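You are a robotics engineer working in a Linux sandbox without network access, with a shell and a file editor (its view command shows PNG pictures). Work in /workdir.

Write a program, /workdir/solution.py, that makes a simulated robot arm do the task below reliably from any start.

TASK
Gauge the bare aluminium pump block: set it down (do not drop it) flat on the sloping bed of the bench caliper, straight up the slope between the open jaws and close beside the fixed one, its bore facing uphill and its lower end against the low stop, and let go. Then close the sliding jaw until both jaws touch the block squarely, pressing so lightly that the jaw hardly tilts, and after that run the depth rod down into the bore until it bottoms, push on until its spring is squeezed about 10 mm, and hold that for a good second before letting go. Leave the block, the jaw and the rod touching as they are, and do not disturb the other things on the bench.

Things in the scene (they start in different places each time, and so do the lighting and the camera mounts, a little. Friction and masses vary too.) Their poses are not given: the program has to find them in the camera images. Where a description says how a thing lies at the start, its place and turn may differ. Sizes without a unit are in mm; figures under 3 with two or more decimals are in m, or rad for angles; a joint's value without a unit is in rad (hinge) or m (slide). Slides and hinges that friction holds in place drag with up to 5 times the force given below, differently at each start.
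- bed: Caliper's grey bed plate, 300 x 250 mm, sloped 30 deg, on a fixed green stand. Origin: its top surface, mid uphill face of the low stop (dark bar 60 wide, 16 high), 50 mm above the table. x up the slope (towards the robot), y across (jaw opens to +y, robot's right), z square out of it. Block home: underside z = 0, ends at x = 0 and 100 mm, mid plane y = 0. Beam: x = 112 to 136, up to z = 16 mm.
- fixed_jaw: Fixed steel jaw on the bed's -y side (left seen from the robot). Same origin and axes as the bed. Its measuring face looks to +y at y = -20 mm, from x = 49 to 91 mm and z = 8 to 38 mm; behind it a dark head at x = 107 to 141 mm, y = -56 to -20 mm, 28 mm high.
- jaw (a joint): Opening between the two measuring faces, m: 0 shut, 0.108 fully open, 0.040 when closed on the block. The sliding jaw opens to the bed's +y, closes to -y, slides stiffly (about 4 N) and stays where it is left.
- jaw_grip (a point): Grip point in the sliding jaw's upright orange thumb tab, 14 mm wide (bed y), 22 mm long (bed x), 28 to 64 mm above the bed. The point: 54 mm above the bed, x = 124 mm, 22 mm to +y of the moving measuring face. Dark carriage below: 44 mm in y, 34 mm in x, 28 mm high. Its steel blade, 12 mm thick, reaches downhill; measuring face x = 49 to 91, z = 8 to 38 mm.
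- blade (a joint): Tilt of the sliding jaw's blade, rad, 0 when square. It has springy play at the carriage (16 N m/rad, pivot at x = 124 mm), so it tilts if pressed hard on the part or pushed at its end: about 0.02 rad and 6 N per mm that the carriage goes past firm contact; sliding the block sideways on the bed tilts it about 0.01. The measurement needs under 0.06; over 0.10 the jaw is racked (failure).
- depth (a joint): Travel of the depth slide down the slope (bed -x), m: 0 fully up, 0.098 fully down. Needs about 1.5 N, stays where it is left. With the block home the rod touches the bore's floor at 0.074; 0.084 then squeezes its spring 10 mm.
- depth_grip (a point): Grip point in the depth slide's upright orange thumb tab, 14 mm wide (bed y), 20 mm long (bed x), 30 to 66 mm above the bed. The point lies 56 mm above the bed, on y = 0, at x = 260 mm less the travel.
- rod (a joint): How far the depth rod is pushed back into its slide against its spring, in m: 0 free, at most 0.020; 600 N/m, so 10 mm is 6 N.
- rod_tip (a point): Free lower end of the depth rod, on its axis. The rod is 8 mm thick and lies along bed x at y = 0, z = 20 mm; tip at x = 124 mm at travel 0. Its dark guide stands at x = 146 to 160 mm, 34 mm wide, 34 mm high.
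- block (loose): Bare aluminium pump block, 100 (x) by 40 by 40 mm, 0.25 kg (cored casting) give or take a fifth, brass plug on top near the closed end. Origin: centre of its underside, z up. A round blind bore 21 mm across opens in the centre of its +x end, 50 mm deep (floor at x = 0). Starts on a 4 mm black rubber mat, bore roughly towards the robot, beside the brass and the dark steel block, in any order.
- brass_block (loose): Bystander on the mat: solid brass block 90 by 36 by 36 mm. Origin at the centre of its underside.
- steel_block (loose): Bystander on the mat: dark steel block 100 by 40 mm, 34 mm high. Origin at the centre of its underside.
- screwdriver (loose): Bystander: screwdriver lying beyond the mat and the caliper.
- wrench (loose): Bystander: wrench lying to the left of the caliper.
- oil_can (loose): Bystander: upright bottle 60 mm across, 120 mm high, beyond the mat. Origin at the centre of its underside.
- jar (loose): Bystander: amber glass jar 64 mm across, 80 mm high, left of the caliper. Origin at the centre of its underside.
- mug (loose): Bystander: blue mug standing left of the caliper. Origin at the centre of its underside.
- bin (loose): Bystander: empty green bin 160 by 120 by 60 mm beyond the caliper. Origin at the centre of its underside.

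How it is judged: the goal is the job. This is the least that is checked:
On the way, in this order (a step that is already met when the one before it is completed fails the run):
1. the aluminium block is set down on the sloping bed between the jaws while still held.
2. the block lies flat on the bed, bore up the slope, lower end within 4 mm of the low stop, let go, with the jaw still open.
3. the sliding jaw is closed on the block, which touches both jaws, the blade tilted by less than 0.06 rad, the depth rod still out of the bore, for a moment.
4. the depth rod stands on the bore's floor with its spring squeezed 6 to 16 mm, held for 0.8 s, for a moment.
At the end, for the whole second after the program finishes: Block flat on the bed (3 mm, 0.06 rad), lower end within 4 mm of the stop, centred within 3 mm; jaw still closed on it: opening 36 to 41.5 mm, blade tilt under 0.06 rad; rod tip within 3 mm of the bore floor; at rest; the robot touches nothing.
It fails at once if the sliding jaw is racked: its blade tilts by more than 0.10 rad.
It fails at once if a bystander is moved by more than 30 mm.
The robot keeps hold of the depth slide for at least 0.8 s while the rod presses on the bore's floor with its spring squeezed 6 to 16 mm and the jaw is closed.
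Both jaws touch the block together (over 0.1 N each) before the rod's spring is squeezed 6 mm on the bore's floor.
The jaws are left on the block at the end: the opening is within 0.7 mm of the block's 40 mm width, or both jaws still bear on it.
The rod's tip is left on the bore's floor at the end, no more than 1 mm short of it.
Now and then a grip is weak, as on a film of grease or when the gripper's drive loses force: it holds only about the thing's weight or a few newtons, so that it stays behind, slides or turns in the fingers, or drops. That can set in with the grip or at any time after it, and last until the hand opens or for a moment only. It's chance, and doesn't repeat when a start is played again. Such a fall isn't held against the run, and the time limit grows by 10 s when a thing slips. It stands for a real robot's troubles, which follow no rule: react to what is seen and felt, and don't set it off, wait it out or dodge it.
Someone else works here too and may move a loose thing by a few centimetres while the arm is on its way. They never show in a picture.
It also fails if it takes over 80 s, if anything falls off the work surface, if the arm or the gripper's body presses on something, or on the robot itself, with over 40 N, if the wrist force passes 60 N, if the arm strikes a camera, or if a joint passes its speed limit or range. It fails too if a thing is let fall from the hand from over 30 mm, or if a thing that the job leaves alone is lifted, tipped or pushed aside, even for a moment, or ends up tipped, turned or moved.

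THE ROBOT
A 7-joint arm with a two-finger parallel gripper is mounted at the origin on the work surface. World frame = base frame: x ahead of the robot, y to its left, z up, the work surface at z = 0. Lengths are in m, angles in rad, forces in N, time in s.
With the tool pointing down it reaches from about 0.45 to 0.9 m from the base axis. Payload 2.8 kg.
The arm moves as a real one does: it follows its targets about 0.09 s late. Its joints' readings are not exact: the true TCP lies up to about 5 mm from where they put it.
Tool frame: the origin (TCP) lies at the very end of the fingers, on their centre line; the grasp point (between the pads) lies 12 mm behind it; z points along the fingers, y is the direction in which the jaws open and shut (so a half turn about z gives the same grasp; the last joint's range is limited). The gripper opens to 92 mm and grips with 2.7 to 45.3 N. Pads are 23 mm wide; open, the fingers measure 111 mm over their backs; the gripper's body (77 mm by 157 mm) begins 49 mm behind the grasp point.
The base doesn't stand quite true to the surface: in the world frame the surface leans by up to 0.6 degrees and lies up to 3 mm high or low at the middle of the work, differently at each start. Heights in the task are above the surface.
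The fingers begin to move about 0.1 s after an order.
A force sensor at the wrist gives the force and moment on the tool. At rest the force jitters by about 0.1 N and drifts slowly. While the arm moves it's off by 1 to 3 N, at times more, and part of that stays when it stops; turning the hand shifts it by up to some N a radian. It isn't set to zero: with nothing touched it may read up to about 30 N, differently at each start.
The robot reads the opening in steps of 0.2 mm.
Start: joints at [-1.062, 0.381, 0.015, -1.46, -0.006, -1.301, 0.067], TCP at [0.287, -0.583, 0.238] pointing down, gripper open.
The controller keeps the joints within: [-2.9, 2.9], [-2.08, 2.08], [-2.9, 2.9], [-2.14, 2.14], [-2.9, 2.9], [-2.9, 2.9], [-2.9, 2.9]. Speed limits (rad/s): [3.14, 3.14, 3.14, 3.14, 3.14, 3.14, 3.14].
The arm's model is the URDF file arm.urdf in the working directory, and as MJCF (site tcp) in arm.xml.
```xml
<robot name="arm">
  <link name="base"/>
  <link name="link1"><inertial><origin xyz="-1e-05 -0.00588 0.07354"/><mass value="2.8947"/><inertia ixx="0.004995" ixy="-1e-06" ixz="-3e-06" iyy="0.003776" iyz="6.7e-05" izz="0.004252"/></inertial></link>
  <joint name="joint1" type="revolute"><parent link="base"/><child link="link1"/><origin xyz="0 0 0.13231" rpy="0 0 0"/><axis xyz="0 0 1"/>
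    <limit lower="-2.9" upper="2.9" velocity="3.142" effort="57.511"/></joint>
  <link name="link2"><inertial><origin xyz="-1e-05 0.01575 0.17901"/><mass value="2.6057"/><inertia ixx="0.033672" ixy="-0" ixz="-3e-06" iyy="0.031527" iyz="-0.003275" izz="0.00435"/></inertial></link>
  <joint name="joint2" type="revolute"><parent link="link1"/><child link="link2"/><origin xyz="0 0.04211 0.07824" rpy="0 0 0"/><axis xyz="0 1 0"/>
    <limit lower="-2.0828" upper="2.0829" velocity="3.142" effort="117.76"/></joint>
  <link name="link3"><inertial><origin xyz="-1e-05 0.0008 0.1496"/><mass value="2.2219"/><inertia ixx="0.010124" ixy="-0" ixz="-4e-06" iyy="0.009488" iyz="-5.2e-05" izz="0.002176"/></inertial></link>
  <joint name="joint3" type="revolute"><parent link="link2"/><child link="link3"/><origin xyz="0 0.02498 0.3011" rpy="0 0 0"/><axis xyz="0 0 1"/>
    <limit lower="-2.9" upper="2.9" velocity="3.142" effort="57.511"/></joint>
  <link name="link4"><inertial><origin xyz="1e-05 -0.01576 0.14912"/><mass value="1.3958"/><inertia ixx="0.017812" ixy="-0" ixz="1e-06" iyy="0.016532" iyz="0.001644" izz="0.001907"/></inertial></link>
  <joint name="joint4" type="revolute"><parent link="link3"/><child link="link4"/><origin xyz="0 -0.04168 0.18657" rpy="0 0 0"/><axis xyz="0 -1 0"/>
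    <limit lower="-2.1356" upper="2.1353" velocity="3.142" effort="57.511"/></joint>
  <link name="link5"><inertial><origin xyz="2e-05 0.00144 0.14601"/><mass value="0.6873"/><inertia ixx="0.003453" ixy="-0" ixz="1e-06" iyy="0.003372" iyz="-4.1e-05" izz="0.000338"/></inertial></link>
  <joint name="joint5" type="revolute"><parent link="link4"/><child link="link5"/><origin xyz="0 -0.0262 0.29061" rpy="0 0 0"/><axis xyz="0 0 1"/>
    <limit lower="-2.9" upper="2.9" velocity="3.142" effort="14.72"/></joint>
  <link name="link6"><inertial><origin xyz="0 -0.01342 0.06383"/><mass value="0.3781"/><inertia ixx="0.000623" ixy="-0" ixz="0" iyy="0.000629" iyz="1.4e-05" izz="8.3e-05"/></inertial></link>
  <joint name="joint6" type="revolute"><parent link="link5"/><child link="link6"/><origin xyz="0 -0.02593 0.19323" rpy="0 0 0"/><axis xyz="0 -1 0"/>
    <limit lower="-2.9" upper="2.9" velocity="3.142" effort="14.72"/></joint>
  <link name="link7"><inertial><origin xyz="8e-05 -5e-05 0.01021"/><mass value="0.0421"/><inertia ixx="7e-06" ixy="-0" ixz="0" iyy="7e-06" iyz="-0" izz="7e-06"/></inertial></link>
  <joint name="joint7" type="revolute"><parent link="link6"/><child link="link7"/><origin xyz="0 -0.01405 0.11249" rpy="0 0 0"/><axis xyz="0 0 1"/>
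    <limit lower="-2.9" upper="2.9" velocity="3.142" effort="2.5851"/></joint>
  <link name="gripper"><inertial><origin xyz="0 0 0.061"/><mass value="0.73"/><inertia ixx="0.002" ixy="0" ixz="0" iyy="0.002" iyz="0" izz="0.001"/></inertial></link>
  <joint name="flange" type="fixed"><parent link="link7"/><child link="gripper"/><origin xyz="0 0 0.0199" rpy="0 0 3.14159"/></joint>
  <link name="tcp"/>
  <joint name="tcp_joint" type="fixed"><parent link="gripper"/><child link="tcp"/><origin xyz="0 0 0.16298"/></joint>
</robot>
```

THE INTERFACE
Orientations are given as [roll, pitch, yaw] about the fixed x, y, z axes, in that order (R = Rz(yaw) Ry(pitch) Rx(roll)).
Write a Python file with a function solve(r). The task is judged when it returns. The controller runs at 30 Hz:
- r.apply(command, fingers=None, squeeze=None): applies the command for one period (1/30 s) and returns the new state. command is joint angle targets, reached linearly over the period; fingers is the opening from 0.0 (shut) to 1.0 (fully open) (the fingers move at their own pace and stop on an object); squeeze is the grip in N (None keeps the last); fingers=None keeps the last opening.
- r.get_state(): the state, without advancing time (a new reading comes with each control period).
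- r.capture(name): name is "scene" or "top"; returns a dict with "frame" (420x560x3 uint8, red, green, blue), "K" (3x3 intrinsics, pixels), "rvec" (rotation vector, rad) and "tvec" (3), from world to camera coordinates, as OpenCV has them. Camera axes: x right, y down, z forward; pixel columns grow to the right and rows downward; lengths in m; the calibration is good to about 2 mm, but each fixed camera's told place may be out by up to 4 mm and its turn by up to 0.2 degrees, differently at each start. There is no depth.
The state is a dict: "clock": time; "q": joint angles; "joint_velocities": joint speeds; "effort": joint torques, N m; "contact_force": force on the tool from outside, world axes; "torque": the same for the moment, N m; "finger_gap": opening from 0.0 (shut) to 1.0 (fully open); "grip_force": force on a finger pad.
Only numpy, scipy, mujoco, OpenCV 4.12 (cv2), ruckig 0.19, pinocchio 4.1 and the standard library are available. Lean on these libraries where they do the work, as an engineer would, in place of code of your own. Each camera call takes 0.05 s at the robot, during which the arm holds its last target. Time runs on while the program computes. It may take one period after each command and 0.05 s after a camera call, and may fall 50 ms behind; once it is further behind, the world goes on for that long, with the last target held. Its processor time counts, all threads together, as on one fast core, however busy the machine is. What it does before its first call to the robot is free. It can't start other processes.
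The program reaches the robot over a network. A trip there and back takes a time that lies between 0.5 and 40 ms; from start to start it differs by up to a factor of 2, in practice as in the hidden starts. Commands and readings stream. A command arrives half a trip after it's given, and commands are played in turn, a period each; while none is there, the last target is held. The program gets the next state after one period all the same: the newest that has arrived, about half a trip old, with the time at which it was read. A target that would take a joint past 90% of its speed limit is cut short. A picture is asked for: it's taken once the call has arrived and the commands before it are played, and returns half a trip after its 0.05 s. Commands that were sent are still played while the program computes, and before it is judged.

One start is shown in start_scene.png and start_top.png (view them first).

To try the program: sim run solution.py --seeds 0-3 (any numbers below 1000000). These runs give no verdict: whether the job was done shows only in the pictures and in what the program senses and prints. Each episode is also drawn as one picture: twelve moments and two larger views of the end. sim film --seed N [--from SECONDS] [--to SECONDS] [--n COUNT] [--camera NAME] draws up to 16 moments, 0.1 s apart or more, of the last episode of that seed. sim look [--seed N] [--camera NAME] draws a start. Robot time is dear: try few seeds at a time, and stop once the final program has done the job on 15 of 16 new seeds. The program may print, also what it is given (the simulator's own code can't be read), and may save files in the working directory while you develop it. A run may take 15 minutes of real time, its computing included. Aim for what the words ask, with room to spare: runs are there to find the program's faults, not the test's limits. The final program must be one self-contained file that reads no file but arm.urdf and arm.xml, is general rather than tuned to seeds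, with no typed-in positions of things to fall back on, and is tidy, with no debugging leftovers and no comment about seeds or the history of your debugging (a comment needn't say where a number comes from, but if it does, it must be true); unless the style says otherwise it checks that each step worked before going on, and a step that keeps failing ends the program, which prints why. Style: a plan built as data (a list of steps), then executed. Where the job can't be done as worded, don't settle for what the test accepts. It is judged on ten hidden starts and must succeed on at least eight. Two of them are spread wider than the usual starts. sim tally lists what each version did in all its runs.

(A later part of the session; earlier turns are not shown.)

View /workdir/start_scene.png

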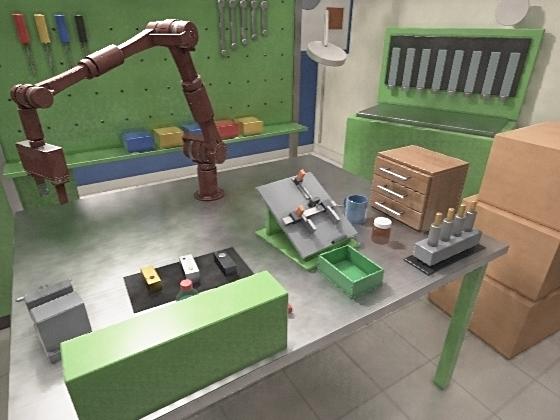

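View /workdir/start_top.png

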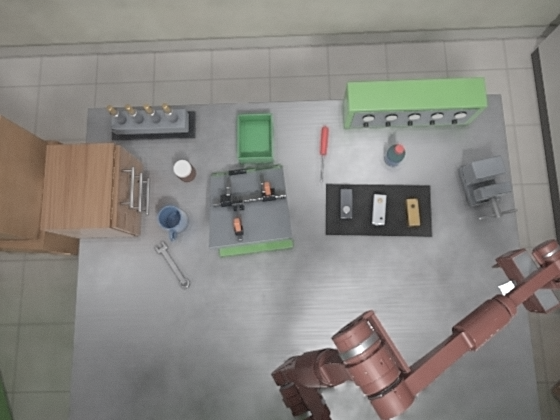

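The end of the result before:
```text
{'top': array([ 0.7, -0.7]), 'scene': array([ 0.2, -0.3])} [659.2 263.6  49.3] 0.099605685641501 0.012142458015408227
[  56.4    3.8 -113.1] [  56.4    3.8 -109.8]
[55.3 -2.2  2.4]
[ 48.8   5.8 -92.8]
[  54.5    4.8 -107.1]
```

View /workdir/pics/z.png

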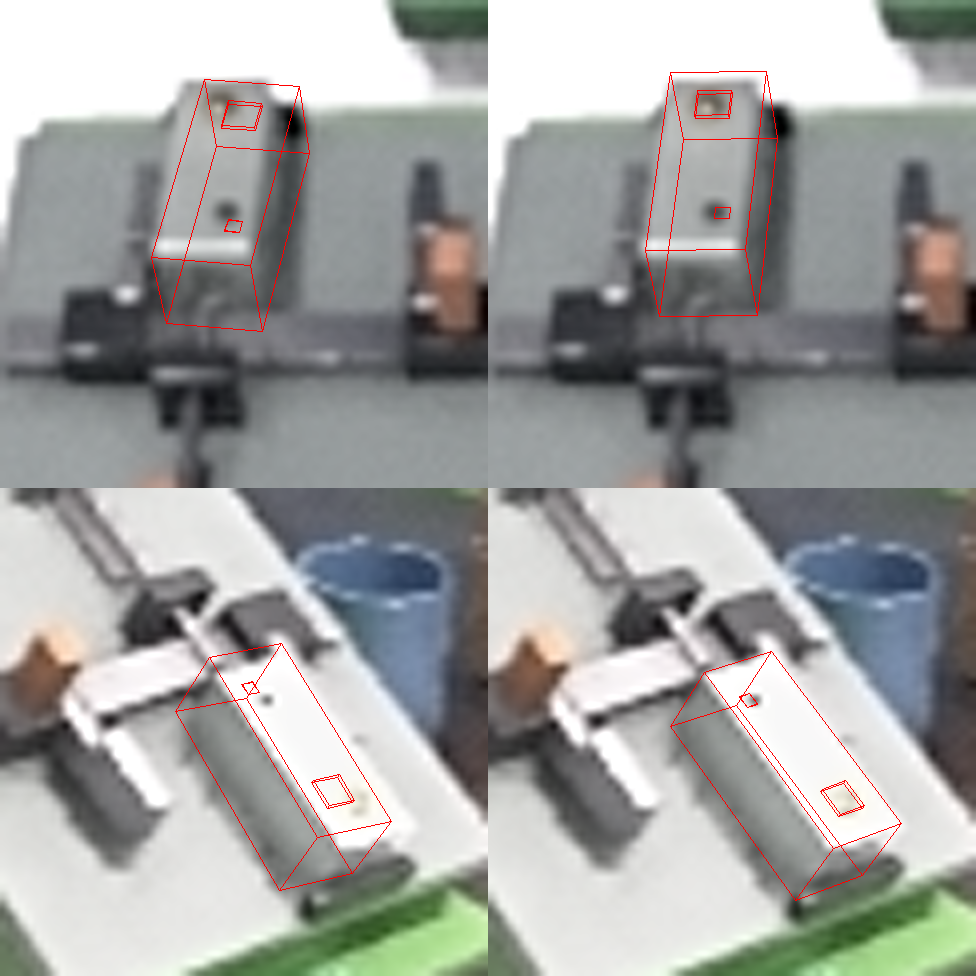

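```bash
cd /workdir && cat > dev/ck5.py <<'E'
from chk import *
import itertools
np.set_printoptions(precision=1,suppress=True,linewidth=200); cv2.setNumThreads(1); MM=1e-3
se=S.ON_BED
xs, ys, turns = (np.arange(-r, r + step / 2, step) for r, step in zip(se.reach, (2 * MM, 2 * MM, 0.05)))
P=np.array(list(itertools.product(xs, ys, turns)))+(55*MM,24*MM,0)
store=[]
for s in (0,1,2,3,5,6,7,8,9,10,11,12,13,14,15,16,17,19,20,308,310,507):
    j,log,caps,marks=get(s)
    for i in [k for k,c in enumerate(caps) if c[0]=='top'][1:]:
        V=[S.View(c,j.shifts[n]) for n,_,c in caps[i:i+2]]
        store.append((s,caps[i][1]['clock'],V,j.bed,j.first_views))
        L=np.array([S.block_likeness(v,j.bed,P) for v in V]); m=L.max(0)
        w=np.maximum(L-0.5*L.max(),0).sum(0)+1e-12
        p=S.locate_between_jaws(V,j.bed)
        print(s,'t%.0f'%caps[i][1]['clock'],L.max(1),'arg',P[m.argmax()]/MM,'cen',np.average(P,0,w)/MM,'fit',None if p is None else p/MM)
pickle.dump(store,open('data/bedviews.pkl','wb'))
E
python dev/ck5.py
```

```text
0 t1 [ 0.3 -0. ] arg [ 55.  52. 150.] cen [ 55.   52.  133.4] fit None
0 t28 [4.3 9.4] arg [  49.   -2. -100.] cen [ 50.2  -0.1 -10.5] fit [50.6  0.8  1.3]
0 t28 [4.4 9.4] arg [49.  2. 50.] cen [ 50.2  -0.1 -10.7] fit [50.6  0.7  4.8]
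0 t41 [4.5 9.4] arg [49.  2. 50.] cen [ 50.2  -0.1 -10.3] fit [50.8  0.9  8.8]
0 t41 [4.3 9.5] arg [ 49.  -0. -50.] cen [ 50.2  -0.1 -10.8] fit [50.7  0.9  6.8]
0 t53 [4.4 9.6] arg [49.  2. 50.] cen [ 50.2  -0.1 -10.1] fit [50.7  0.9  6.8]
0 t53 [4.4 9.7] arg [49.  2. 50.] cen [ 50.2  -0.  -10.5] fit [50.7  0.9  6.6]
0 t65 [4.3 9.4] arg [ 49.  -0. -50.] cen [50.2 -0.1 -9.5] fit [50.6  0.6  5.2]
1 t1 [0.4 0.1] arg [ 57.  52. 250.] cen [ 56.8  52.  250.6] fit None
1 t23 [3.3 5. ] arg [49. -2. -0.] cen [ 49.9  -1.7 -21. ] fit [50.9 -0.1 13.4]
1 t47 [3.3 4.9] arg [ 49.  -4. -50.] cen [ 50.   -1.6 -19.1] fit [50.5 -0.3 -3.9]
2 t1 [-0.4  0.1] arg [  53.   -2. -500.] cen [  52.7   -2.6 -500. ] fit None
2 t5 [-0.2  0.2] arg [  53.   -2. -500.] cen [  54.6   -1.8 -468.2] fit None
2 t28 [3.1 0.4] arg [ 51.  -0. -50.] cen [51.8  0.5 -7.4] fit [50.7  2.1 19.6]
2 t51 [3.6 0.5] arg [  53.   -2. -100.] cen [ 52.1  -0.1 -26.5] fit [ 50.9   0.  -30.4]
3 t1 [-0.8  0.2] arg [  63.   -0. -500.] cen [  63.    -1.1 -476.5] fit None
3 t23 [3.6 3.1] arg [49. -0. -0.] cen [ 49.9   0.2 -20.6] fit [51.   1.5 -3.4]
3 t47 [3.6 3.1] arg [47. -0. -0.] cen [ 50.    0.1 -22.5] fit [ 51.2  -0.3 -17.7]
5 t1 [-0.5  0.1] arg [  49.   -4. -350.] cen [  50.5    3.8 -290.4] fit None
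5 t22 [4.1 6. ] arg [49.  2. 50.] cen [ 49.9  -0.5 -15.1] fit [50.4  1.6 13.7]
5 t46 [3.4 5.6] arg [49.  2. 50.] cen [ 49.9  -0.4 -20.8] fit [ 50.4  -0.1 -22.4]
6 t1 [ 0.6 -0.1] arg [ 53.  50. 100.] cen [53.4 50.5 39.9] fit None
6 t41 [3.1 4.7] arg [ 49.  -2. -50.] cen [ 50.3  -1.1 -21.5] fit [ 50.   -0.  -10.1]
7 t1 [ 0.1 -0.2] arg [  57.   52. -100.] cen [  55.8   52.  -115.1] fit None
7 t42 [7.4 5.6] arg [ 51.  -0. -50.] cen [50.6 -0.2 -3.4] fit [ 49.6   0.7 -26.2]
8 t1 [0.2 0.2] arg [  57.   -0. -100.] cen [ 59.3  21.6 -89.5] fit None
8 t42 [ 3.3 10. ] arg [ 49.  -2. -50.] cen [ 49.7  -0.7 -27.7] fit [ 49.6  -0.9 -29.6]
9 t1 [0.1 0.1] arg [57.  2. -0.] cen [ 54.6  19.2 -96.2] fit None
9 t43 [1.8 9. ] arg [ 49.  -0. -50.] cen [ 50.   -0.5 -29.3] fit [51.3 -0.9 -6.2]
10 t1 [-0.4  0.1] arg [ 55.  -4. -50.] cen [ 55.4  -4.  -62.1] fit None
10 t42 [3.1 3.6] arg [51.  2. 50.] cen [50.8 -0.5 -7.5] fit [ 51.3   0.6 -17.6]
11 t1 [-0.1 -0.2] arg [ 57.  52. -50.] cen [55. 24. -0.] fit None
11 t43 [2.9 5.4] arg [49. -2. -0.] cen [ 49.8  -1.5 -21. ] fit [49.2 -1.6 -8.9]
12 t1 [1.1 0.1] arg [  53.   50. -150.] cen [  53.7   50.8 -141. ] fit None
12 t42 [4.2 7.1] arg [ 51.  -4. -50.] cen [ 50.8  -1.6 -10.8] fit [ 50.   -1.7 -45.9]
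13 t1 [0.2 0. ] arg [59. 52. 50.] cen [58.8 52.  49.5] fit None
13 t12 [ 0.4 -0. ] arg [ 57.  52. 150.] cen [ 57.5  52.  121.1] fit None
13 t35 [3.1 0.8] arg [47. -2. 50.] cen [48.9 -1.7  3.4] fit [49.8  2.3  4.2]
13 t63 [3.  0.7] arg [49. -0. -0.] cen [49.  -1.6  5. ] fit [ 50.    9.9 256.1]
14 t1 [0.4 0.1] arg [ 63.  52. 100.] cen [62.5 52.  99.8] fit None
14 t57 [3.8 4.1] arg [ 49.  -2. -50.] cen [ 50.3  -0.6 -23. ] fit [50.9  4.2 31.5]
15 t1 [ 0.1 -0.1] arg [63. 52. 50.] cen [ 63.   51.1 -18.4] fit None
15 t12 [ 2.9 11.3] arg [49. 22. 50.] cen [50.  20.2 -6.5] fit [50.  21.4 -0.2]
15 t25 [ 2.8 12.7] arg [47. -0. -0.] cen [49.9  0.7 -6.5] fit [50.   1.4 -6.8]
15 t48 [ 2.7 12.4] arg [47. -0. -0.] cen [49.8  0.6 -5.5] fit [50.2  0.9 -9.4]
16 t1 [0.8 0. ] arg [ 61.  50. 200.] cen [ 61.4  50.8 132.6] fit None
16 t43 [2.6 4.7] arg [49. -0. -0.] cen [ 50.4  -1.8 -12.2] fit [49.9  2.   1.5]
17 t1 [-1.3 -0. ] arg [  49.   10. -500.] cen [55. 24. -0.] fit None
17 t44 [ 2.9 10.4] arg [49. -0. -0.] cen [49.9 -0.6 -8.1] fit [50.1  0.  -2.4]
19 t1 [ 0.8 -0. ] arg [  57.   44. -300.] cen [  54.8   44.8 -342.7] fit None
19 t42 [3.6 9.8] arg [51. -0. 50.] cen [ 51.3  -0.6 -10.1] fit [ 50.5   0.  -18.1]
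20 t1 [0.4 0.1] arg [ 63.  50. 150.] cen [ 61.5  51.4 129.8] fit None
20 t43 [3.6 4.6] arg [49. -0. 50.] cen [50.8 -1.6 -6.5] fit [ 50.3  -1.3 -38.9]
308 t1 [0.7 0. ] arg [ 59.  52. 200.] cen [ 55.1  51.6 187.5] fit None
308 t23 [2.4 0.2] arg [ 49.  -0. 100.] cen [50.3  0.2 54.1] fit [49.7  2.  12.7]
308 t47 [2.3 0.1] arg [ 49.  -0. 100.] cen [50.2  0.3 41.7] fit None
310 t1 [ 0.3 -0.1] arg [59. 52. -0.] cen [ 58.9  52.  -14.9] fit None
310 t12 [ 0.3 -3.7] arg [  61.   -0. -450.] cen [  60.9    0.9 -451.6] fit None
310 t25 [4.1 3.4] arg [ 47.  -4. -50.] cen [50.  -1.6 -3.5] fit [49.2  1.  -0.3]
310 t49 [4.3 3.8] arg [49. -2. 50.] cen [ 50.   -1.8 -18. ] fit [ 48.6  -0.8 -36.5]
507 t1 [-0.   0.1] arg [  55.    8. -300.] cen [  54.3    5.8 -221.3] fit None
507 t25 [3.  5.1] arg [47. -0. -0.] cen [49.5 -1.1 -5.3] fit [  56.4    3.8 -113.1]
```

```bash
cd /workdir && cp solution.py dev/sol_v15.py && cat > dev/ed.py <<'E'
s=open('/workdir/solution.py').read()
a=s.index('def fit_block(views, plane, guess):'); b=s.index('def newcomers(before, now):')
s=s[:a]+'''def places_round(spot, reach, half_turns=(0, 1)):
    """A grid of (x, y, yaw) within reach of a spot."""
    xs, ys, turns = (np.arange(-r, r + step / 2, step)
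                     for r, step in zip(reach, (2 * MM, 2 * MM, 0.05)))
    yaws = np.add.outer(np.pi * np.array(half_turns), turns).ravel()
    return spot + np.array(list(itertools.product(xs, ys, yaws)))


def locate_block(views, plane, spots, reach, least_likeness):
    """(x, y, yaw) on the plane of the block if it lies plug up near one of the spots, else None."""
    def likeness(places):
        return np.max([block_likeness(view, plane, places) for view in views], axis=0)

    for spot in spots:
        places = places_round(spot, reach)
        scores = likeness(places)
        place, _ = fit(views[:1], lambda x, y, yaw: block_model(plane @ pose(x, y, yaw=yaw)),
                       places[scores.argmax()], (1.5 * MM, 1.5 * MM, 0.03), (0.02, 0.02, 0.3))
        # Chance patterns may resemble the marks, but seldom once the block's outline is fitted.
        if (scores.max() + likeness(place[None])[0]) / 2 > least_likeness:
            return place
    return None


def locate_between_jaws(views, bed):
    """The block's (x, y, yaw) on the bed, else None. It is grey on grey, so go by its marks."""
    places = places_round((54 * MM, 23 * MM, 0), (9 * MM, 29 * MM, 0.5), half_turns=(0,))
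    scores = np.array([block_likeness(view, bed, places) for view in views])
    if scores.max() < 1.6:
        return None
    return np.average(places, axis=0, weights=np.maximum(scores - scores.max() / 2, 0).sum(0))


'''+s[b:]
def rep(o,n):
    global s
    assert s.count(o)==1,o
    s=s.replace(o,n)
rep('plane, spots, ON_MAT)','plane, spots, (6 * MM, 4 * MM, 0.1), least_likeness=1.7)')
rep('plane, spots, ON_BENCH)','plane, spots, (20 * MM, 20 * MM, 0.3), least_likeness=2)')
a=s.index('def check_block(job):'); b=s.index('def take_tab(')
s=s[:a]+'''def see_block_home(job, views):
    """Fault unless the (top, scene) views show the block in its place. Returns what they show."""
    home = (BLOCK_LENGTH / 2, 0, 0)
    place = locate_between_jaws(views, job.bed_seen)
    if place is None:       # glare or shade can hide the marks, and then touch has to do
        require(block_changed(job.first_views[1], views[1], job.bed_seen @ pose(*home)),
                "the block is not between the jaws")
        return "block between the jaws, its marks not visible"
    x, y, yaw = place - home
    seen = f"block {x / MM:.1f} mm from the stop, {y / MM:.1f} mm off centre, turned {yaw:.2f} rad"
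    require(max(abs(x), abs(y)) < SIGHT and abs(yaw) < 0.15, f"the cameras show the {seen}")
    return seen


def check_block(job):
    clear_view(job)
    see_block_home(job, job.look("top", "scene"))


'''+s[b:]
a=s.index('    caliper = caliper_model(job.bed_seen, opening, travel)'); b=s.index('def off_bed(job):')
s=s[:a]+'''    seen = f"opening {opening / MM:.1f} mm, depth travel {travel / MM:.1f} mm"
    require(max(abs(opening - BLOCK_WIDTH), FLOOR_TRAVEL - travel) < SIGHT,
            f"the cameras show {seen}")
    print(f"Done. The cameras show {seen}, {see_block_home(job, views)}.")


'''+s[b:]
open('/workdir/solution.py','w').write(s)
E
python dev/ed.py; awk 'length>100' solution.py; grep -n "fit_block\|Search\|ON_BED\|ON_MAT" solution.py
cat > dev/ck6.py <<'E'
from chk import *
import glob,time
np.set_printoptions(precision=1,suppress=True,linewidth=200); cv2.setNumThreads(1); MM=1e-3
class J: pass
for s,t,V,bed,first in pickle.load(open('data/bedviews.pkl','rb')):
    j=J(); j.bed_seen=bed; j.first_views=first
    t0=time.process_time()
    try: m=S.see_block_home(j,V)
    except S.Fault as e: m='FAULT '+str(e)
    print(s,'t%.0f'%t,m,'| changed',S.block_changed(first[1],V[1],bed@S.pose(.05)),'%.2f'%(time.process_time()-t0))
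E
python dev/ck6.py; cat dev/wide.py
```

```text
0 t1 FAULT the block is not between the jaws | changed False 0.12
0 t28 block -0.3 mm from the stop, -0.1 mm off centre, turned -0.01 rad | changed False 0.09
0 t28 block -0.3 mm from the stop, -0.1 mm off centre, turned -0.01 rad | changed False 0.10
0 t41 block -0.3 mm from the stop, -0.1 mm off centre, turned -0.01 rad | changed False 0.09
0 t41 block -0.3 mm from the stop, -0.1 mm off centre, turned -0.01 rad | changed False 0.10
0 t53 block -0.3 mm from the stop, -0.1 mm off centre, turned -0.01 rad | changed False 0.09
0 t53 block -0.3 mm from the stop, -0.0 mm off centre, turned -0.01 rad | changed False 0.09
0 t65 block -0.3 mm from the stop, -0.1 mm off centre, turned -0.01 rad | changed False 0.09
1 t1 FAULT the block is not between the jaws | changed False 0.11
1 t23 block -0.3 mm from the stop, -2.3 mm off centre, turned -0.01 rad | changed False 0.09
1 t47 block -0.2 mm from the stop, -2.2 mm off centre, turned -0.01 rad | changed True 0.09
2 t1 FAULT the block is not between the jaws | changed False 0.12
2 t5 FAULT the block is not between the jaws | changed False 0.12
2 t28 block 1.8 mm from the stop, 0.5 mm off centre, turned -0.01 rad | changed True 0.10
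2 t51 block 2.1 mm from the stop, -0.3 mm off centre, turned -0.03 rad | changed True 0.09
3 t1 FAULT the block is not between the jaws | changed False 0.12
3 t23 block -0.7 mm from the stop, 0.2 mm off centre, turned -0.02 rad | changed True 0.10
3 t47 block -0.6 mm from the stop, 0.1 mm off centre, turned -0.02 rad | changed True 0.10
5 t1 FAULT the block is not between the jaws | changed False 0.12
5 t22 block -0.5 mm from the stop, -0.6 mm off centre, turned -0.01 rad | changed True 0.10
5 t46 block -0.6 mm from the stop, -0.5 mm off centre, turned -0.02 rad | changed True 0.10
6 t1 FAULT the block is not between the jaws | changed False 0.12
6 t41 block -0.1 mm from the stop, -1.5 mm off centre, turned -0.02 rad | changed False 0.10
7 t1 FAULT the block is not between the jaws | changed False 0.12
7 t42 block 0.2 mm from the stop, -0.2 mm off centre, turned -0.00 rad | changed True 0.10
8 t1 FAULT the block is not between the jaws | changed False 0.12
8 t42 block -0.7 mm from the stop, -0.8 mm off centre, turned -0.03 rad | changed True 0.10
9 t1 FAULT the block is not between the jaws | changed False 0.12
9 t43 block -0.3 mm from the stop, -0.5 mm off centre, turned -0.03 rad | changed True 0.10
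10 t1 FAULT the block is not between the jaws | changed False 0.12
10 t42 block 0.8 mm from the stop, -0.8 mm off centre, turned -0.01 rad | changed True 0.10
11 t1 FAULT the block is not between the jaws | changed False 0.11
11 t43 block -0.9 mm from the stop, -1.9 mm off centre, turned -0.02 rad | changed True 0.09
12 t1 FAULT the block is not between the jaws | changed False 0.11
12 t42 block 0.7 mm from the stop, -2.1 mm off centre, turned -0.01 rad | changed True 0.10
13 t1 FAULT the block is not between the jaws | changed False 0.11
13 t12 FAULT the block is not between the jaws | changed False 0.12
13 t35 block -1.4 mm from the stop, -2.2 mm off centre, turned 0.00 rad | changed True 0.10
13 t63 block -1.2 mm from the stop, -2.0 mm off centre, turned 0.00 rad | changed True 0.10
14 t1 FAULT the block is not between the jaws | changed False 0.11
14 t57 block -0.1 mm from the stop, -0.9 mm off centre, turned -0.02 rad | changed False 0.09
15 t1 FAULT the block is not between the jaws | changed False 0.11
15 t12 FAULT the cameras show the block -0.6 mm from the stop, 20.2 mm off centre, turned -0.01 rad | changed True 0.09
15 t25 block -0.7 mm from the stop, 0.5 mm off centre, turned -0.01 rad | changed False 0.10
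15 t48 block -0.6 mm from the stop, 0.5 mm off centre, turned -0.01 rad | changed True 0.10
16 t1 FAULT the block is not between the jaws | changed False 0.12
16 t43 block -0.1 mm from the stop, -2.2 mm off centre, turned -0.01 rad | changed True 0.10
17 t1 FAULT the block is not between the jaws | changed False 0.11
17 t44 block -0.6 mm from the stop, -0.8 mm off centre, turned -0.01 rad | changed True 0.10
19 t1 FAULT the block is not between the jaws | changed False 0.11
19 t42 block 1.2 mm from the stop, -0.7 mm off centre, turned -0.01 rad | changed True 0.10
20 t1 FAULT the block is not between the jaws | changed False 0.12
20 t43 block 0.5 mm from the stop, -2.1 mm off centre, turned -0.01 rad | changed True 0.10
308 t1 FAULT the block is not between the jaws | changed False 0.12
308 t23 block -0.4 mm from the stop, 0.1 mm off centre, turned 0.05 rad | changed True 0.10
308 t47 block -0.5 mm from the stop, 0.3 mm off centre, turned 0.04 rad | changed True 0.09
310 t1 FAULT the block is not between the jaws | changed False 0.11
310 t12 block between the jaws, its marks not visible | changed True 0.11
310 t25 block -0.4 mm from the stop, -2.1 mm off centre, turned -0.00 rad | changed False 0.09
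310 t49 block -0.4 mm from the stop, -2.3 mm off centre, turned -0.02 rad | changed False 0.09
507 t1 FAULT the block is not between the jaws | changed False 0.10
507 t25 block -1.2 mm from the stop, -1.5 mm off centre, turned -0.01 rad | changed False 0.09
import sys,glob; sys.path[:0]=['/workdir','/workdir/dev']
from view import load
import solution as S, numpy as np, cv2
from multiprocessing import Pool
np.set_printoptions(precision=3,suppress=True,linewidth=200); cv2.setNumThreads(1)
class R:
    def __init__(s,d): s.d=d; s.Q=[]
    def get_state(s): return s.d['state']
    def capture(s,n): return s.d[n][0]
    def apply(s,q,f,g): s.Q.append(q); return dict(s.d['state'],q=q)
def one(s):
    r=R(load(s)); j=S.Job(r)
    try:
        S.find_caliper(j); S.find_block(j); V=j.look('top','scene'); b=j.block; p=np.r_[b[:2,3],np.arctan2(b[1,0],b[0,0])%(2*np.pi)]; P=S.pose(z=.004)
        p1,_=S.fit(V[:1],lambda x,y,a:S.block_model(P@S.pose(x,y,yaw=a)),p,(.0015,.0015,.03),(.02,.02,.3))
        a=j.arm; j.grip=S.balanced_grip(a,b); a.swing(a.inverse(j.holding(S.CARRY_Z),a.q)); a.move(j.holding(0)); S.carry(j); a.move(j.bed@S.pose(.05)@j.grip,j.bed@S.hand(.024,0,.012)); S.clear_view(j)
        a.swing(a.inverse(j.jaw_tab(.12),a.q)); a.move(j.jaw_tab(.047),j.depth_tab(.088),j.depth_tab(.047))
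    except S.Fault as e: return '%d FAULT %s'%(s,e),np.zeros((200,300,3),np.uint8)
    im=cv2.resize(r.d['top'][0]['frame'],None,fx=2,fy=2)
    for k,bx in S.caliper_model(j.bed,j.opening,j.travel):
        if k in(2,8): cv2.polylines(im,[(V[0].project(bx[S.FACES[5]])*2+.5).round().astype(np.int32)],True,(0,255,255))
    cv2.polylines(im,[(V[0].project(S.block_model(b)[1][1][S.FACES[5]])*2+.5).round().astype(np.int32)],True,(255,0,0))
    c=lambda w,p:cv2.getRectSubPix(im,(w,200),tuple(V[0].project(p)*2))
    return '%d bed %s %.3f %.3f blk %s d %s like %s q %s'%(s,j.bed[:3,3],j.opening,j.travel,p,((p-p1)*1e3).round(1),np.round([S.block_likeness(v,P,p[None])[0] for v in V],1),abs(np.array(r.Q)).max(0)[3:]),np.hstack([c(220,S.transform(j.bed,(.13,.03,0))),c(80,b[:3,3])])
seeds=[102]+list(range(200,250))+list(range(24))
with Pool(4) as P: out=P.map(one,seeds)
print('\n'.join(o[0] for o in out)); ims=[o[1] for o in out]
cv2.imwrite('pics/z.png',np.vstack([np.hstack(ims[i:i+6]) for i in range(0,54,6)])[...,::-1])
```

```bash
cd /workdir && cat > dev/ck7.py <<'E'
from chk import *
np.set_printoptions(precision=1,suppress=True,linewidth=200); MM=1e-3
for s,t,V,bed,first in pickle.load(open('data/bedviews.pkl','rb')):
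    x,y=np.mgrid[0:101:4,-20:21:4]*MM
    g=S.transform(bed,np.dstack([x,y,np.full_like(x,.04)]))
    g2=S.transform(bed,np.mgrid[0:101:5,-20:21:5,0:41:10].T.reshape(1,-1,3)*MM)
    print(s,'t%.0f'%t,np.array([v.sample(S.newcomers(f,v),g).mean() for f,v in zip(first,V)]),np.array([v.sample(S.newcomers(f,v),g2).mean() for f,v in zip(first,V)]))
E
python dev/ck7.py
```

```text
0 t1 [1.4 1. ] [1.4 0.9]
0 t28 [15.1 19.6] [15.1 18.9]
0 t28 [15.  19.6] [15.  18.9]
0 t41 [15.2 19.6] [15.1 18.9]
0 t41 [15.3 19.6] [15.3 18.9]
0 t53 [15.3 19.6] [15.2 18.9]
0 t53 [15.1 19.6] [15.1 18.9]
0 t65 [15.2 19.6] [15.  18.9]
1 t1 [1.1 1. ] [1. 1.]
1 t23 [15.5 19.1] [15.3 17.8]
1 t47 [15.6 19.1] [15.3 18.5]
2 t1 [1.  0.7] [1.  0.7]
2 t5 [2.5 0.7] [2.1 0.7]
2 t28 [17.6 16.9] [17.  14.7]
2 t51 [17.7 16.9] [16.9 14.9]
3 t1 [0.9 0.9] [0.8 0.8]
3 t23 [16.2 18.5] [14.8 16.5]
3 t47 [16.1 18.5] [15.1 14.7]
5 t1 [1.5 1.1] [1.5 1. ]
5 t22 [14.1 19.4] [13.7 17.2]
5 t46 [14.1 19.4] [13.9 17. ]
6 t1 [1.1 1.1] [1.1 1. ]
6 t41 [13.7 19.6] [13.3 19.3]
7 t1 [0.7 1. ] [0.8 0.9]
7 t42 [18.7 18.5] [18.5 18.1]
8 t1 [1.3 1.1] [1.3 1.1]
8 t42 [15.1 19.6] [14.8 17.8]
9 t1 [1.2 1.1] [1.3 1.1]
9 t43 [14.6 19.3] [14.7 16.9]
10 t1 [1. 1.] [1. 1.]
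10 t42 [14.2 19.4] [14.6 19.3]
11 t1 [1.1 1.1] [1.1 1. ]
11 t43 [13.7 19.4] [14. 19.]
12 t1 [1.1 1. ] [1.1 1. ]
12 t42 [15.  19.3] [15.3 18.5]
13 t1 [1.1 0.8] [1.1 0.7]
13 t12 [1.1 0.9] [1.1 0.8]
13 t35 [15.3 18. ] [15.2 15.6]
13 t63 [15.5 18. ] [15.3 15.5]
14 t1 [1.  0.9] [1.  0.9]
14 t57 [17.6 18.3] [16.6 18.9]
15 t1 [0.9 1. ] [0.9 0.9]
15 t12 [14.1 15.5] [15.7 17.2]
15 t25 [16.4 18.9] [16.1 18.1]
15 t48 [16.2 18.8] [16.2 17.6]
16 t1 [1.2 1. ] [1.2 1. ]
16 t43 [15.3 19.1] [15.3 18.1]
17 t1 [1.3 1. ] [1.3 1. ]
17 t44 [13.1 19.7] [13.7 17.7]
19 t1 [1.  0.9] [1.  0.9]
19 t42 [14.6 19.4] [14.4 18.5]
20 t1 [1. 1.] [1.  0.9]
20 t43 [14.8 19.1] [15.2 18.7]
308 t1 [1.  0.6] [1.  0.5]
308 t23 [16.2 17.2] [15.8 13.9]
308 t47 [16.5 17. ] [16.  13.3]
310 t1 [1.1 1. ] [1.1 1. ]
310 t12 [19.7 16.1] [19.3 17. ]
310 t25 [15.9 19.2] [15.1 16.9]
310 t49 [16.3 19.2] [15.9 18.1]
507 t1 [0.7 0.8] [0.8 0.8]
507 t25 [18.  18.7] [17.8 18.8]
```

```bash
cd /workdir && cat > dev/ed.py <<'E'
s=open('/workdir/solution.py').read()
o='''        require(block_changed(job.first_views[1], views[1], job.bed_seen @ pose(*home)),
                "the block is not between the jaws")
'''
n='''        top_face = transform(job.bed_seen, np.mgrid[0:101:4, -20:21:4, 40:41].T[0] * MM)
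        require(all(now.sample(newcomers(before, now), top_face).mean() > 8
                    for before, now in zip(job.first_views, views)),
                "the block is not between the jaws")
'''
assert s.count(o)==1
open('/workdir/solution.py','w').write(s.replace(o,n))
E
python dev/ed.py; awk 'length>100' solution.py
cat > dev/ck8.py <<'E'
from chk import *
from view import load
from multiprocessing import Pool
MM=1e-3; cv2.setNumThreads(1)
class R:
    def __init__(s,d): s.d=d
    def get_state(s): return s.d['state']
    def capture(s,n): return s.d[n][0]
def one(s):
    j=S.Job(R(load(s))); S.find_caliper(j)
    P=S.places_round((54 * MM, 23 * MM, 0), (9 * MM, 29 * MM, 0.5), half_turns=(0,))
    return max(S.block_likeness(v,j.bed,P).max() for v in j.first_views)
with Pool(4) as P: print('empty pocket, highest scores',np.sort(P.map(one,[102]+list(range(200,250))+list(range(24))))[-8:].round(2))
class J: pass
S.locate_between_jaws=lambda *a:None
o=[]
for s,t,V,bed,first in pickle.load(open('data/bedviews.pkl','rb')):
    j=J(); j.bed_seen=bed; j.first_views=first
    try: S.see_block_home(j,V); o.append('%s@%.0f:in'%(s,t))
    except S.Fault as e: o.append('%s@%.0f:EMPTY'%(s,t))
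print(*o)
E
python dev/ck8.py; python dev/wide.py > data/w.txt; grep -c bed data/w.txt; grep FAULT data/w.txt
```

```text
empty pocket, highest scores [0.75 0.81 0.83 0.88 0.99 0.99 1.01 1.11]
0@1:EMPTY 0@28:in 0@28:in 0@41:in 0@41:in 0@53:in 0@53:in 0@65:in 1@1:EMPTY 1@23:in 1@47:in 2@1:EMPTY 2@5:EMPTY 2@28:in 2@51:in 3@1:EMPTY 3@23:in 3@47:in 5@1:EMPTY 5@22:in 5@46:in 6@1:EMPTY 6@41:in 7@1:EMPTY 7@42:in 8@1:EMPTY 8@42:in 9@1:EMPTY 9@43:in 10@1:EMPTY 10@42:in 11@1:EMPTY 11@43:in 12@1:EMPTY 12@42:in 13@1:EMPTY 13@12:EMPTY 13@35:in 13@63:in 14@1:EMPTY 14@57:in 15@1:EMPTY 15@12:in 15@25:in 15@48:in 16@1:EMPTY 16@43:in 17@1:EMPTY 17@44:in 19@1:EMPTY 19@42:in 20@1:EMPTY 20@43:in 308@1:EMPTY 308@23:in 308@47:in 310@1:EMPTY 310@12:in 310@25:in 310@49:in 507@1:EMPTY 507@25:in
75
```

```bash
cd /workdir && sim run solution.py --seeds 507,600-607 2>&1 | grep -v "printed:"
```

```text
seed 507: ran (50.95 s, 1.41 s of it while the program computed)
  peaks (forces smoothed over 0.04 s; joint_speed as a share of its limit): {'wrist_N': 17.62, 'joint_speed': 0.47}
    Jaw closed to 39.0 mm, pressing with 5.8 N.
    Floor felt at 76.6 mm, spring held squeezed 10.1 mm.
    Done. The cameras show opening 38.5 mm, depth travel 84.2 mm, block -1.1 mm from the stop, -1.5 mm off centre, turned -0.01 rad.
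seed 600: ran (50.03 s, 1.74 s of it while the program computed)
  peaks (forces smoothed over 0.04 s; joint_speed as a share of its limit): {'wrist_N': 19.03, 'joint_speed': 0.48}
    Jaw closed to 39.2 mm, pressing with 5.6 N.
    Floor felt at 77.3 mm, spring held squeezed 10.0 mm.
    Done. The cameras show opening 39.3 mm, depth travel 79.8 mm, block -1.1 mm from the stop, -1.4 mm off centre, turned -0.00 rad.
seed 601: ran (49.47 s, 1.88 s of it while the program computed)
  peaks (forces smoothed over 0.04 s; joint_speed as a share of its limit): {'wrist_N': 19.05, 'joint_speed': 0.48}
    Jaw closed to 38.8 mm, pressing with 5.7 N.
    Floor felt at 74.7 mm, spring held squeezed 10.1 mm.
    Done. The cameras show opening 40.1 mm, depth travel 81.7 mm, block -1.3 mm from the stop, -0.4 mm off centre, turned -0.03 rad.
seed 602: ran (49.26 s, 1.61 s of it while the program computed)
  peaks (forces smoothed over 0.04 s; joint_speed as a share of its limit): {'wrist_N': 13.55, 'joint_speed': 0.47}
    Jaw closed to 39.0 mm, pressing with 5.6 N.
    Floor felt at 73.8 mm, spring held squeezed 10.1 mm.
    Done. The cameras show opening 39.7 mm, depth travel 80.4 mm, block -0.9 mm from the stop, -0.9 mm off centre, turned -0.03 rad.
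seed 603: ran (49.1 s, 1.4 s of it while the program computed)
  peaks (forces smoothed over 0.04 s; joint_speed as a share of its limit): {'wrist_N': 17.54, 'joint_speed': 0.47}
    Jaw closed to 39.9 mm, pressing with 5.6 N.
    Floor felt at 72.1 mm, spring held squeezed 10.1 mm.
    Done. The cameras show opening 39.4 mm, depth travel 78.0 mm, block 1.5 mm from the stop, -1.7 mm off centre, turned -0.01 rad.
seed 604: ran (51.22 s, 1.49 s of it while the program computed)
  peaks (forces smoothed over 0.04 s; joint_speed as a share of its limit): {'wrist_N': 12.71, 'joint_speed': 0.47}
    Jaw closed to 39.5 mm, pressing with 5.7 N.
    Floor felt at 72.4 mm, spring held squeezed 10.0 mm.
    Done. The cameras show opening 38.4 mm, depth travel 85.6 mm, block -1.1 mm from the stop, 1.1 mm off centre, turned -0.01 rad.
seed 605: ran (48.9 s, 1.5 s of it while the program computed)
  peaks (forces smoothed over 0.04 s; joint_speed as a share of its limit): {'wrist_N': 12.35, 'joint_speed': 0.47}
    Jaw closed to 39.8 mm, pressing with 5.7 N.
    Floor felt at 70.6 mm, spring held squeezed 10.1 mm.
    Done. The cameras show opening 40.0 mm, depth travel 79.4 mm, block 0.1 mm from the stop, -1.0 mm off centre, turned -0.01 rad.
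seed 606: ran (49.77 s, 1.49 s of it while the program computed)
  peaks (forces smoothed over 0.04 s; joint_speed as a share of its limit): {'wrist_N': 17.61, 'joint_speed': 0.47}
    Jaw closed to 39.4 mm, pressing with 5.7 N.
    Floor felt at 68.9 mm, spring held squeezed 10.1 mm.
    Done. The cameras show opening 39.5 mm, depth travel 77.5 mm, block 2.0 mm from the stop, -0.5 mm off centre, turned -0.02 rad.
seed 607: ran (49.16 s, 1.41 s of it while the program computed)
  peaks (forces smoothed over 0.04 s; joint_speed as a share of its limit): {'wrist_N': 19.07, 'joint_speed': 0.46}
    Jaw closed to 39.1 mm, pressing with 5.9 N.
    Floor felt at 72.9 mm, spring held squeezed 10.1 mm.
    Done. The cameras show opening 38.7 mm, depth travel 79.5 mm, block 0.2 mm from the stop, -1.3 mm off centre, turned -0.01 rad.
seed 507 drawn, picture: /workdir/pics/film_168_507.png
seed 600 drawn, picture: /workdir/pics/film_168_600.png
seed 601 drawn, picture: /workdir/pics/film_168_601.png
seed 602 drawn, picture: /workdir/pics/film_168_602.png
seed 603 drawn, picture: /workdir/pics/film_168_603.png
seed 604 drawn, picture: /workdir/pics/film_168_604.png
seed 605 drawn, picture: /workdir/pics/film_168_605.png
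seed 606 drawn, picture: /workdir/pics/film_168_606.png
seed 607 drawn, picture: /workdir/pics/film_168_607.png
9 run
```

```bash
cd /workdir && sim run solution.py --seeds 608-615 2>&1 | grep -v "printed:"; sim tally | tail -4
```

```text
seed 608: ran (49.6 s, 1.65 s of it while the program computed)
  peaks (forces smoothed over 0.04 s; joint_speed as a share of its limit): {'wrist_N': 17.95, 'joint_speed': 0.47}
    Jaw closed to 39.8 mm, pressing with 5.6 N.
    Floor felt at 71.1 mm, spring held squeezed 10.1 mm.
    Done. The cameras show opening 40.3 mm, depth travel 86.0 mm, block 0.2 mm from the stop, 0.1 mm off centre, turned -0.03 rad.
seed 609: ran (49.86 s, 1.68 s of it while the program computed)
  peaks (forces smoothed over 0.04 s; joint_speed as a share of its limit): {'wrist_N': 19.52, 'joint_speed': 0.47}
    Jaw closed to 39.1 mm, pressing with 5.7 N.
    Floor felt at 74.1 mm, spring held squeezed 10.1 mm.
    Done. The cameras show opening 40.1 mm, depth travel 86.1 mm, block -0.6 mm from the stop, -1.4 mm off centre, turned 0.00 rad.
seed 610: ran (49.96 s, 1.85 s of it while the program computed)
  peaks (forces smoothed over 0.04 s; joint_speed as a share of its limit): {'wrist_N': 19.17, 'joint_speed': 0.46}
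    Jaw closed to 39.2 mm, pressing with 5.9 N.
    Floor felt at 75.3 mm, spring held squeezed 10.1 mm.
    Done. The cameras show opening 39.3 mm, depth travel 85.0 mm, block 0.8 mm from the stop, -0.4 mm off centre, turned -0.02 rad.
seed 611: ran (50.53 s, 1.62 s of it while the program computed)
  peaks (forces smoothed over 0.04 s; joint_speed as a share of its limit): {'wrist_N': 19.28, 'joint_speed': 0.46}
    Jaw closed to 39.4 mm, pressing with 5.8 N.
    Floor felt at 75.7 mm, spring held squeezed 10.2 mm.
    Done. The cameras show opening 38.7 mm, depth travel 82.4 mm, block -0.4 mm from the stop, -1.5 mm off centre, turned -0.00 rad.
seed 612: ran (49.52 s, 1.77 s of it while the program computed)
  peaks (forces smoothed over 0.04 s; joint_speed as a share of its limit): {'wrist_N': 13.0, 'joint_speed': 0.47}
    Jaw closed to 39.4 mm, pressing with 5.7 N.
    Floor felt at 72.1 mm, spring held squeezed 10.0 mm.
    Done. The cameras show opening 38.6 mm, depth travel 78.0 mm, block 0.2 mm from the stop, -1.5 mm off centre, turned -0.01 rad.
seed 613: ran (50.47 s, 1.62 s of it while the program computed)
  peaks (forces smoothed over 0.04 s; joint_speed as a share of its limit): {'wrist_N': 18.8, 'joint_speed': 0.47}
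    Jaw closed to 39.2 mm, pressing with 5.6 N.
    Floor felt at 74.4 mm, spring held squeezed 10.1 mm.
    Done. The cameras show opening 40.0 mm, depth travel 83.1 mm, block 1.3 mm from the stop, -2.7 mm off centre, turned -0.01 rad.
seed 614: ran (49.55 s, 1.45 s of it while the program computed)
  peaks (forces smoothed over 0.04 s; joint_speed as a share of its limit): {'wrist_N': 16.77, 'joint_speed': 0.48}
    Jaw closed to 39.0 mm, pressing with 5.6 N.
    Floor felt at 73.6 mm, spring held squeezed 10.1 mm.
    Done. The cameras show opening 39.0 mm, depth travel 85.5 mm, block 0.4 mm from the stop, -1.6 mm off centre, turned 0.01 rad.
seed 615: ran (49.63 s, 1.49 s of it while the program computed)
  peaks (forces smoothed over 0.04 s; joint_speed as a share of its limit): {'wrist_N': 19.39, 'joint_speed': 0.47}
    Jaw closed to 39.4 mm, pressing with 5.6 N.
    Floor felt at 72.3 mm, spring held squeezed 10.1 mm.
    Done. The cameras show opening 38.7 mm, depth travel 82.4 mm, block -0.5 mm from the stop, -2.6 mm off centre, turned -0.00 rad.
seed 608 drawn, picture: /workdir/pics/film_176_608.png
seed 609 drawn, picture: /workdir/pics/film_176_609.png
seed 610 drawn, picture: /workdir/pics/film_176_610.png
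seed 611 drawn, picture: /workdir/pics/film_176_611.png
seed 612 drawn, picture: /workdir/pics/film_176_612.png
seed 613 drawn, picture: /workdir/pics/film_176_613.png
seed 614 drawn, picture: /workdir/pics/film_176_614.png
seed 615 drawn, picture: /workdir/pics/film_176_615.png
8 run
version 14, solution.py: 16 runs, on seeds 400-415; peak wrist force 20 N, highest fall 0 mm, largest shift of a thing to be left alone 0 mm
version 15, solution.py: 10 runs, on seeds 409,411,500-507; peak wrist force 19 N, highest fall 0 mm, largest shift of a thing to be left alone 0 mm
version 16, dev/recorded.py: 1 runs, on seeds 507; peak wrist force 7 N, highest fall 0 mm, largest shift of a thing to be left alone 0 mm
version 17, solution.py as it stands: 17 runs, on seeds 507,600-615; peak wrist force 20 N, highest fall 0 mm, largest shift of a thing to be left alone 0 mm
```

```bash
cd /workdir && python - <<'E'
import cv2,glob,numpy as np
T=[]
for s in range(600,616):
    im=cv2.imread(sorted(glob.glob(f'pics/film_*_{s}.png'))[-1])
    a=cv2.resize(im[835:975,165:325],None,fx=1.5,fy=1.5,interpolation=cv2.INTER_CUBIC)
    b=cv2.resize(im[835:975,865:1025],None,fx=1.5,fy=1.5,interpolation=cv2.INTER_CUBIC)
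    t=np.hstack([a,b]); cv2.putText(t,str(s),(3,16),0,.6,(0,0,255),2); T.append(t)
cv2.imwrite('pics/ends.png',np.vstack([np.hstack(T[i:i+4]) for i in range(0,16,4)]))
E
awk 'length>100' solution.py; grep -n -i "DBG\|seed\|open(" solution.py; python -m pyflakes solution.py 2>&1 | head
```

View /workdir/pics/ends.png

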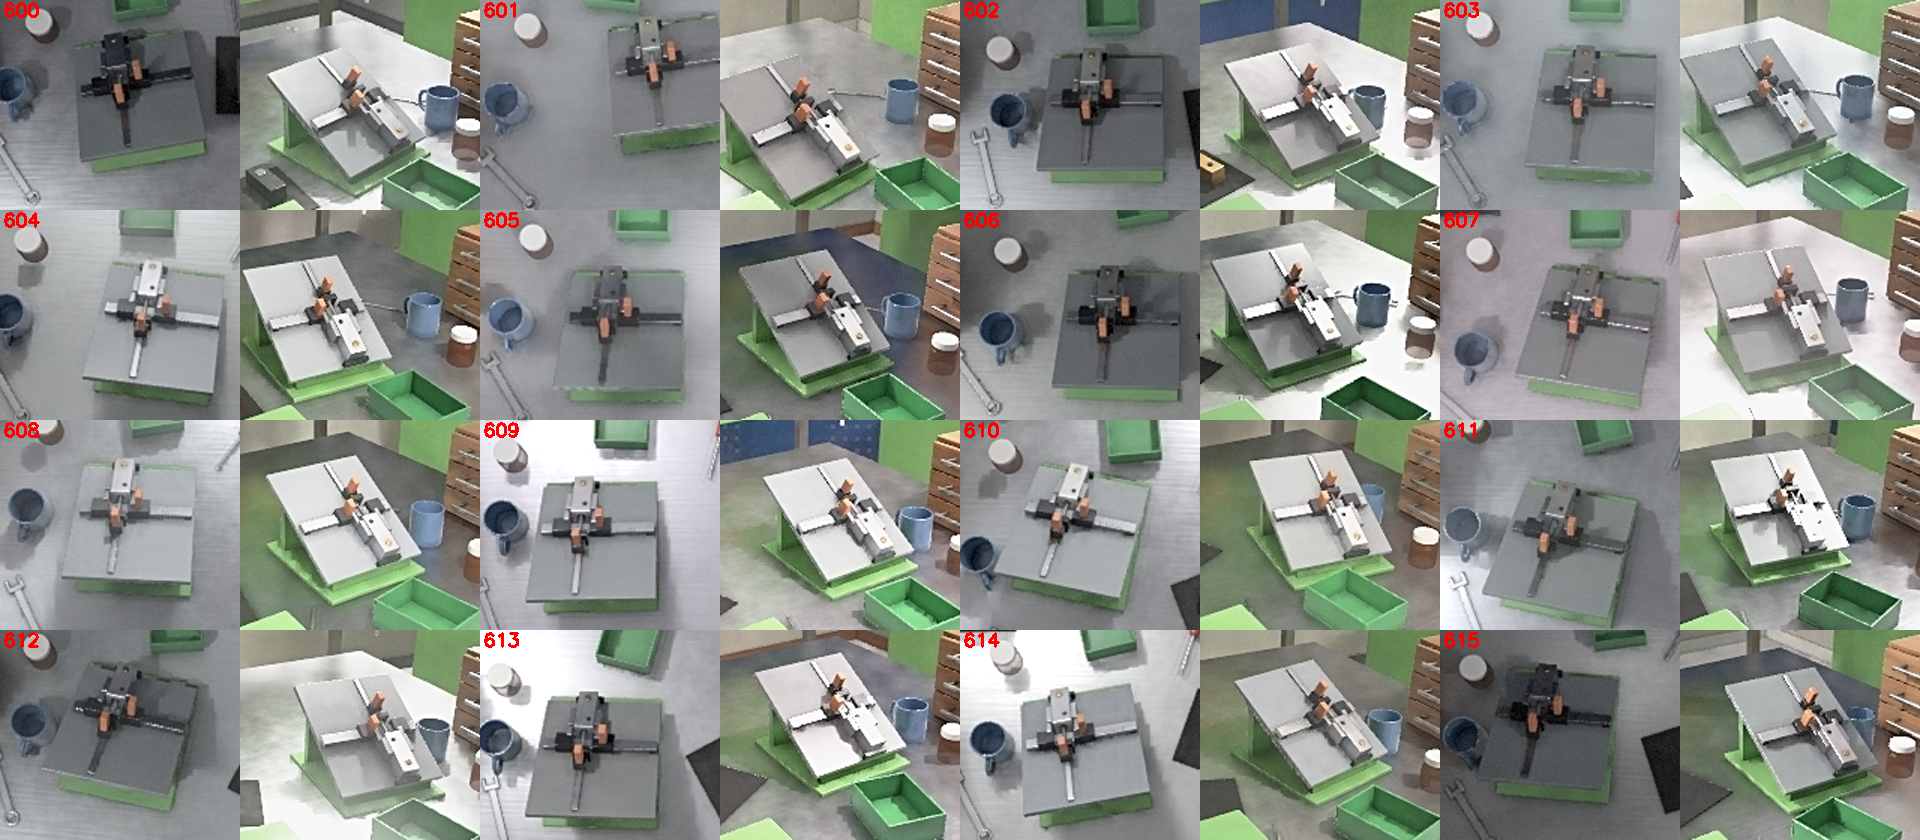

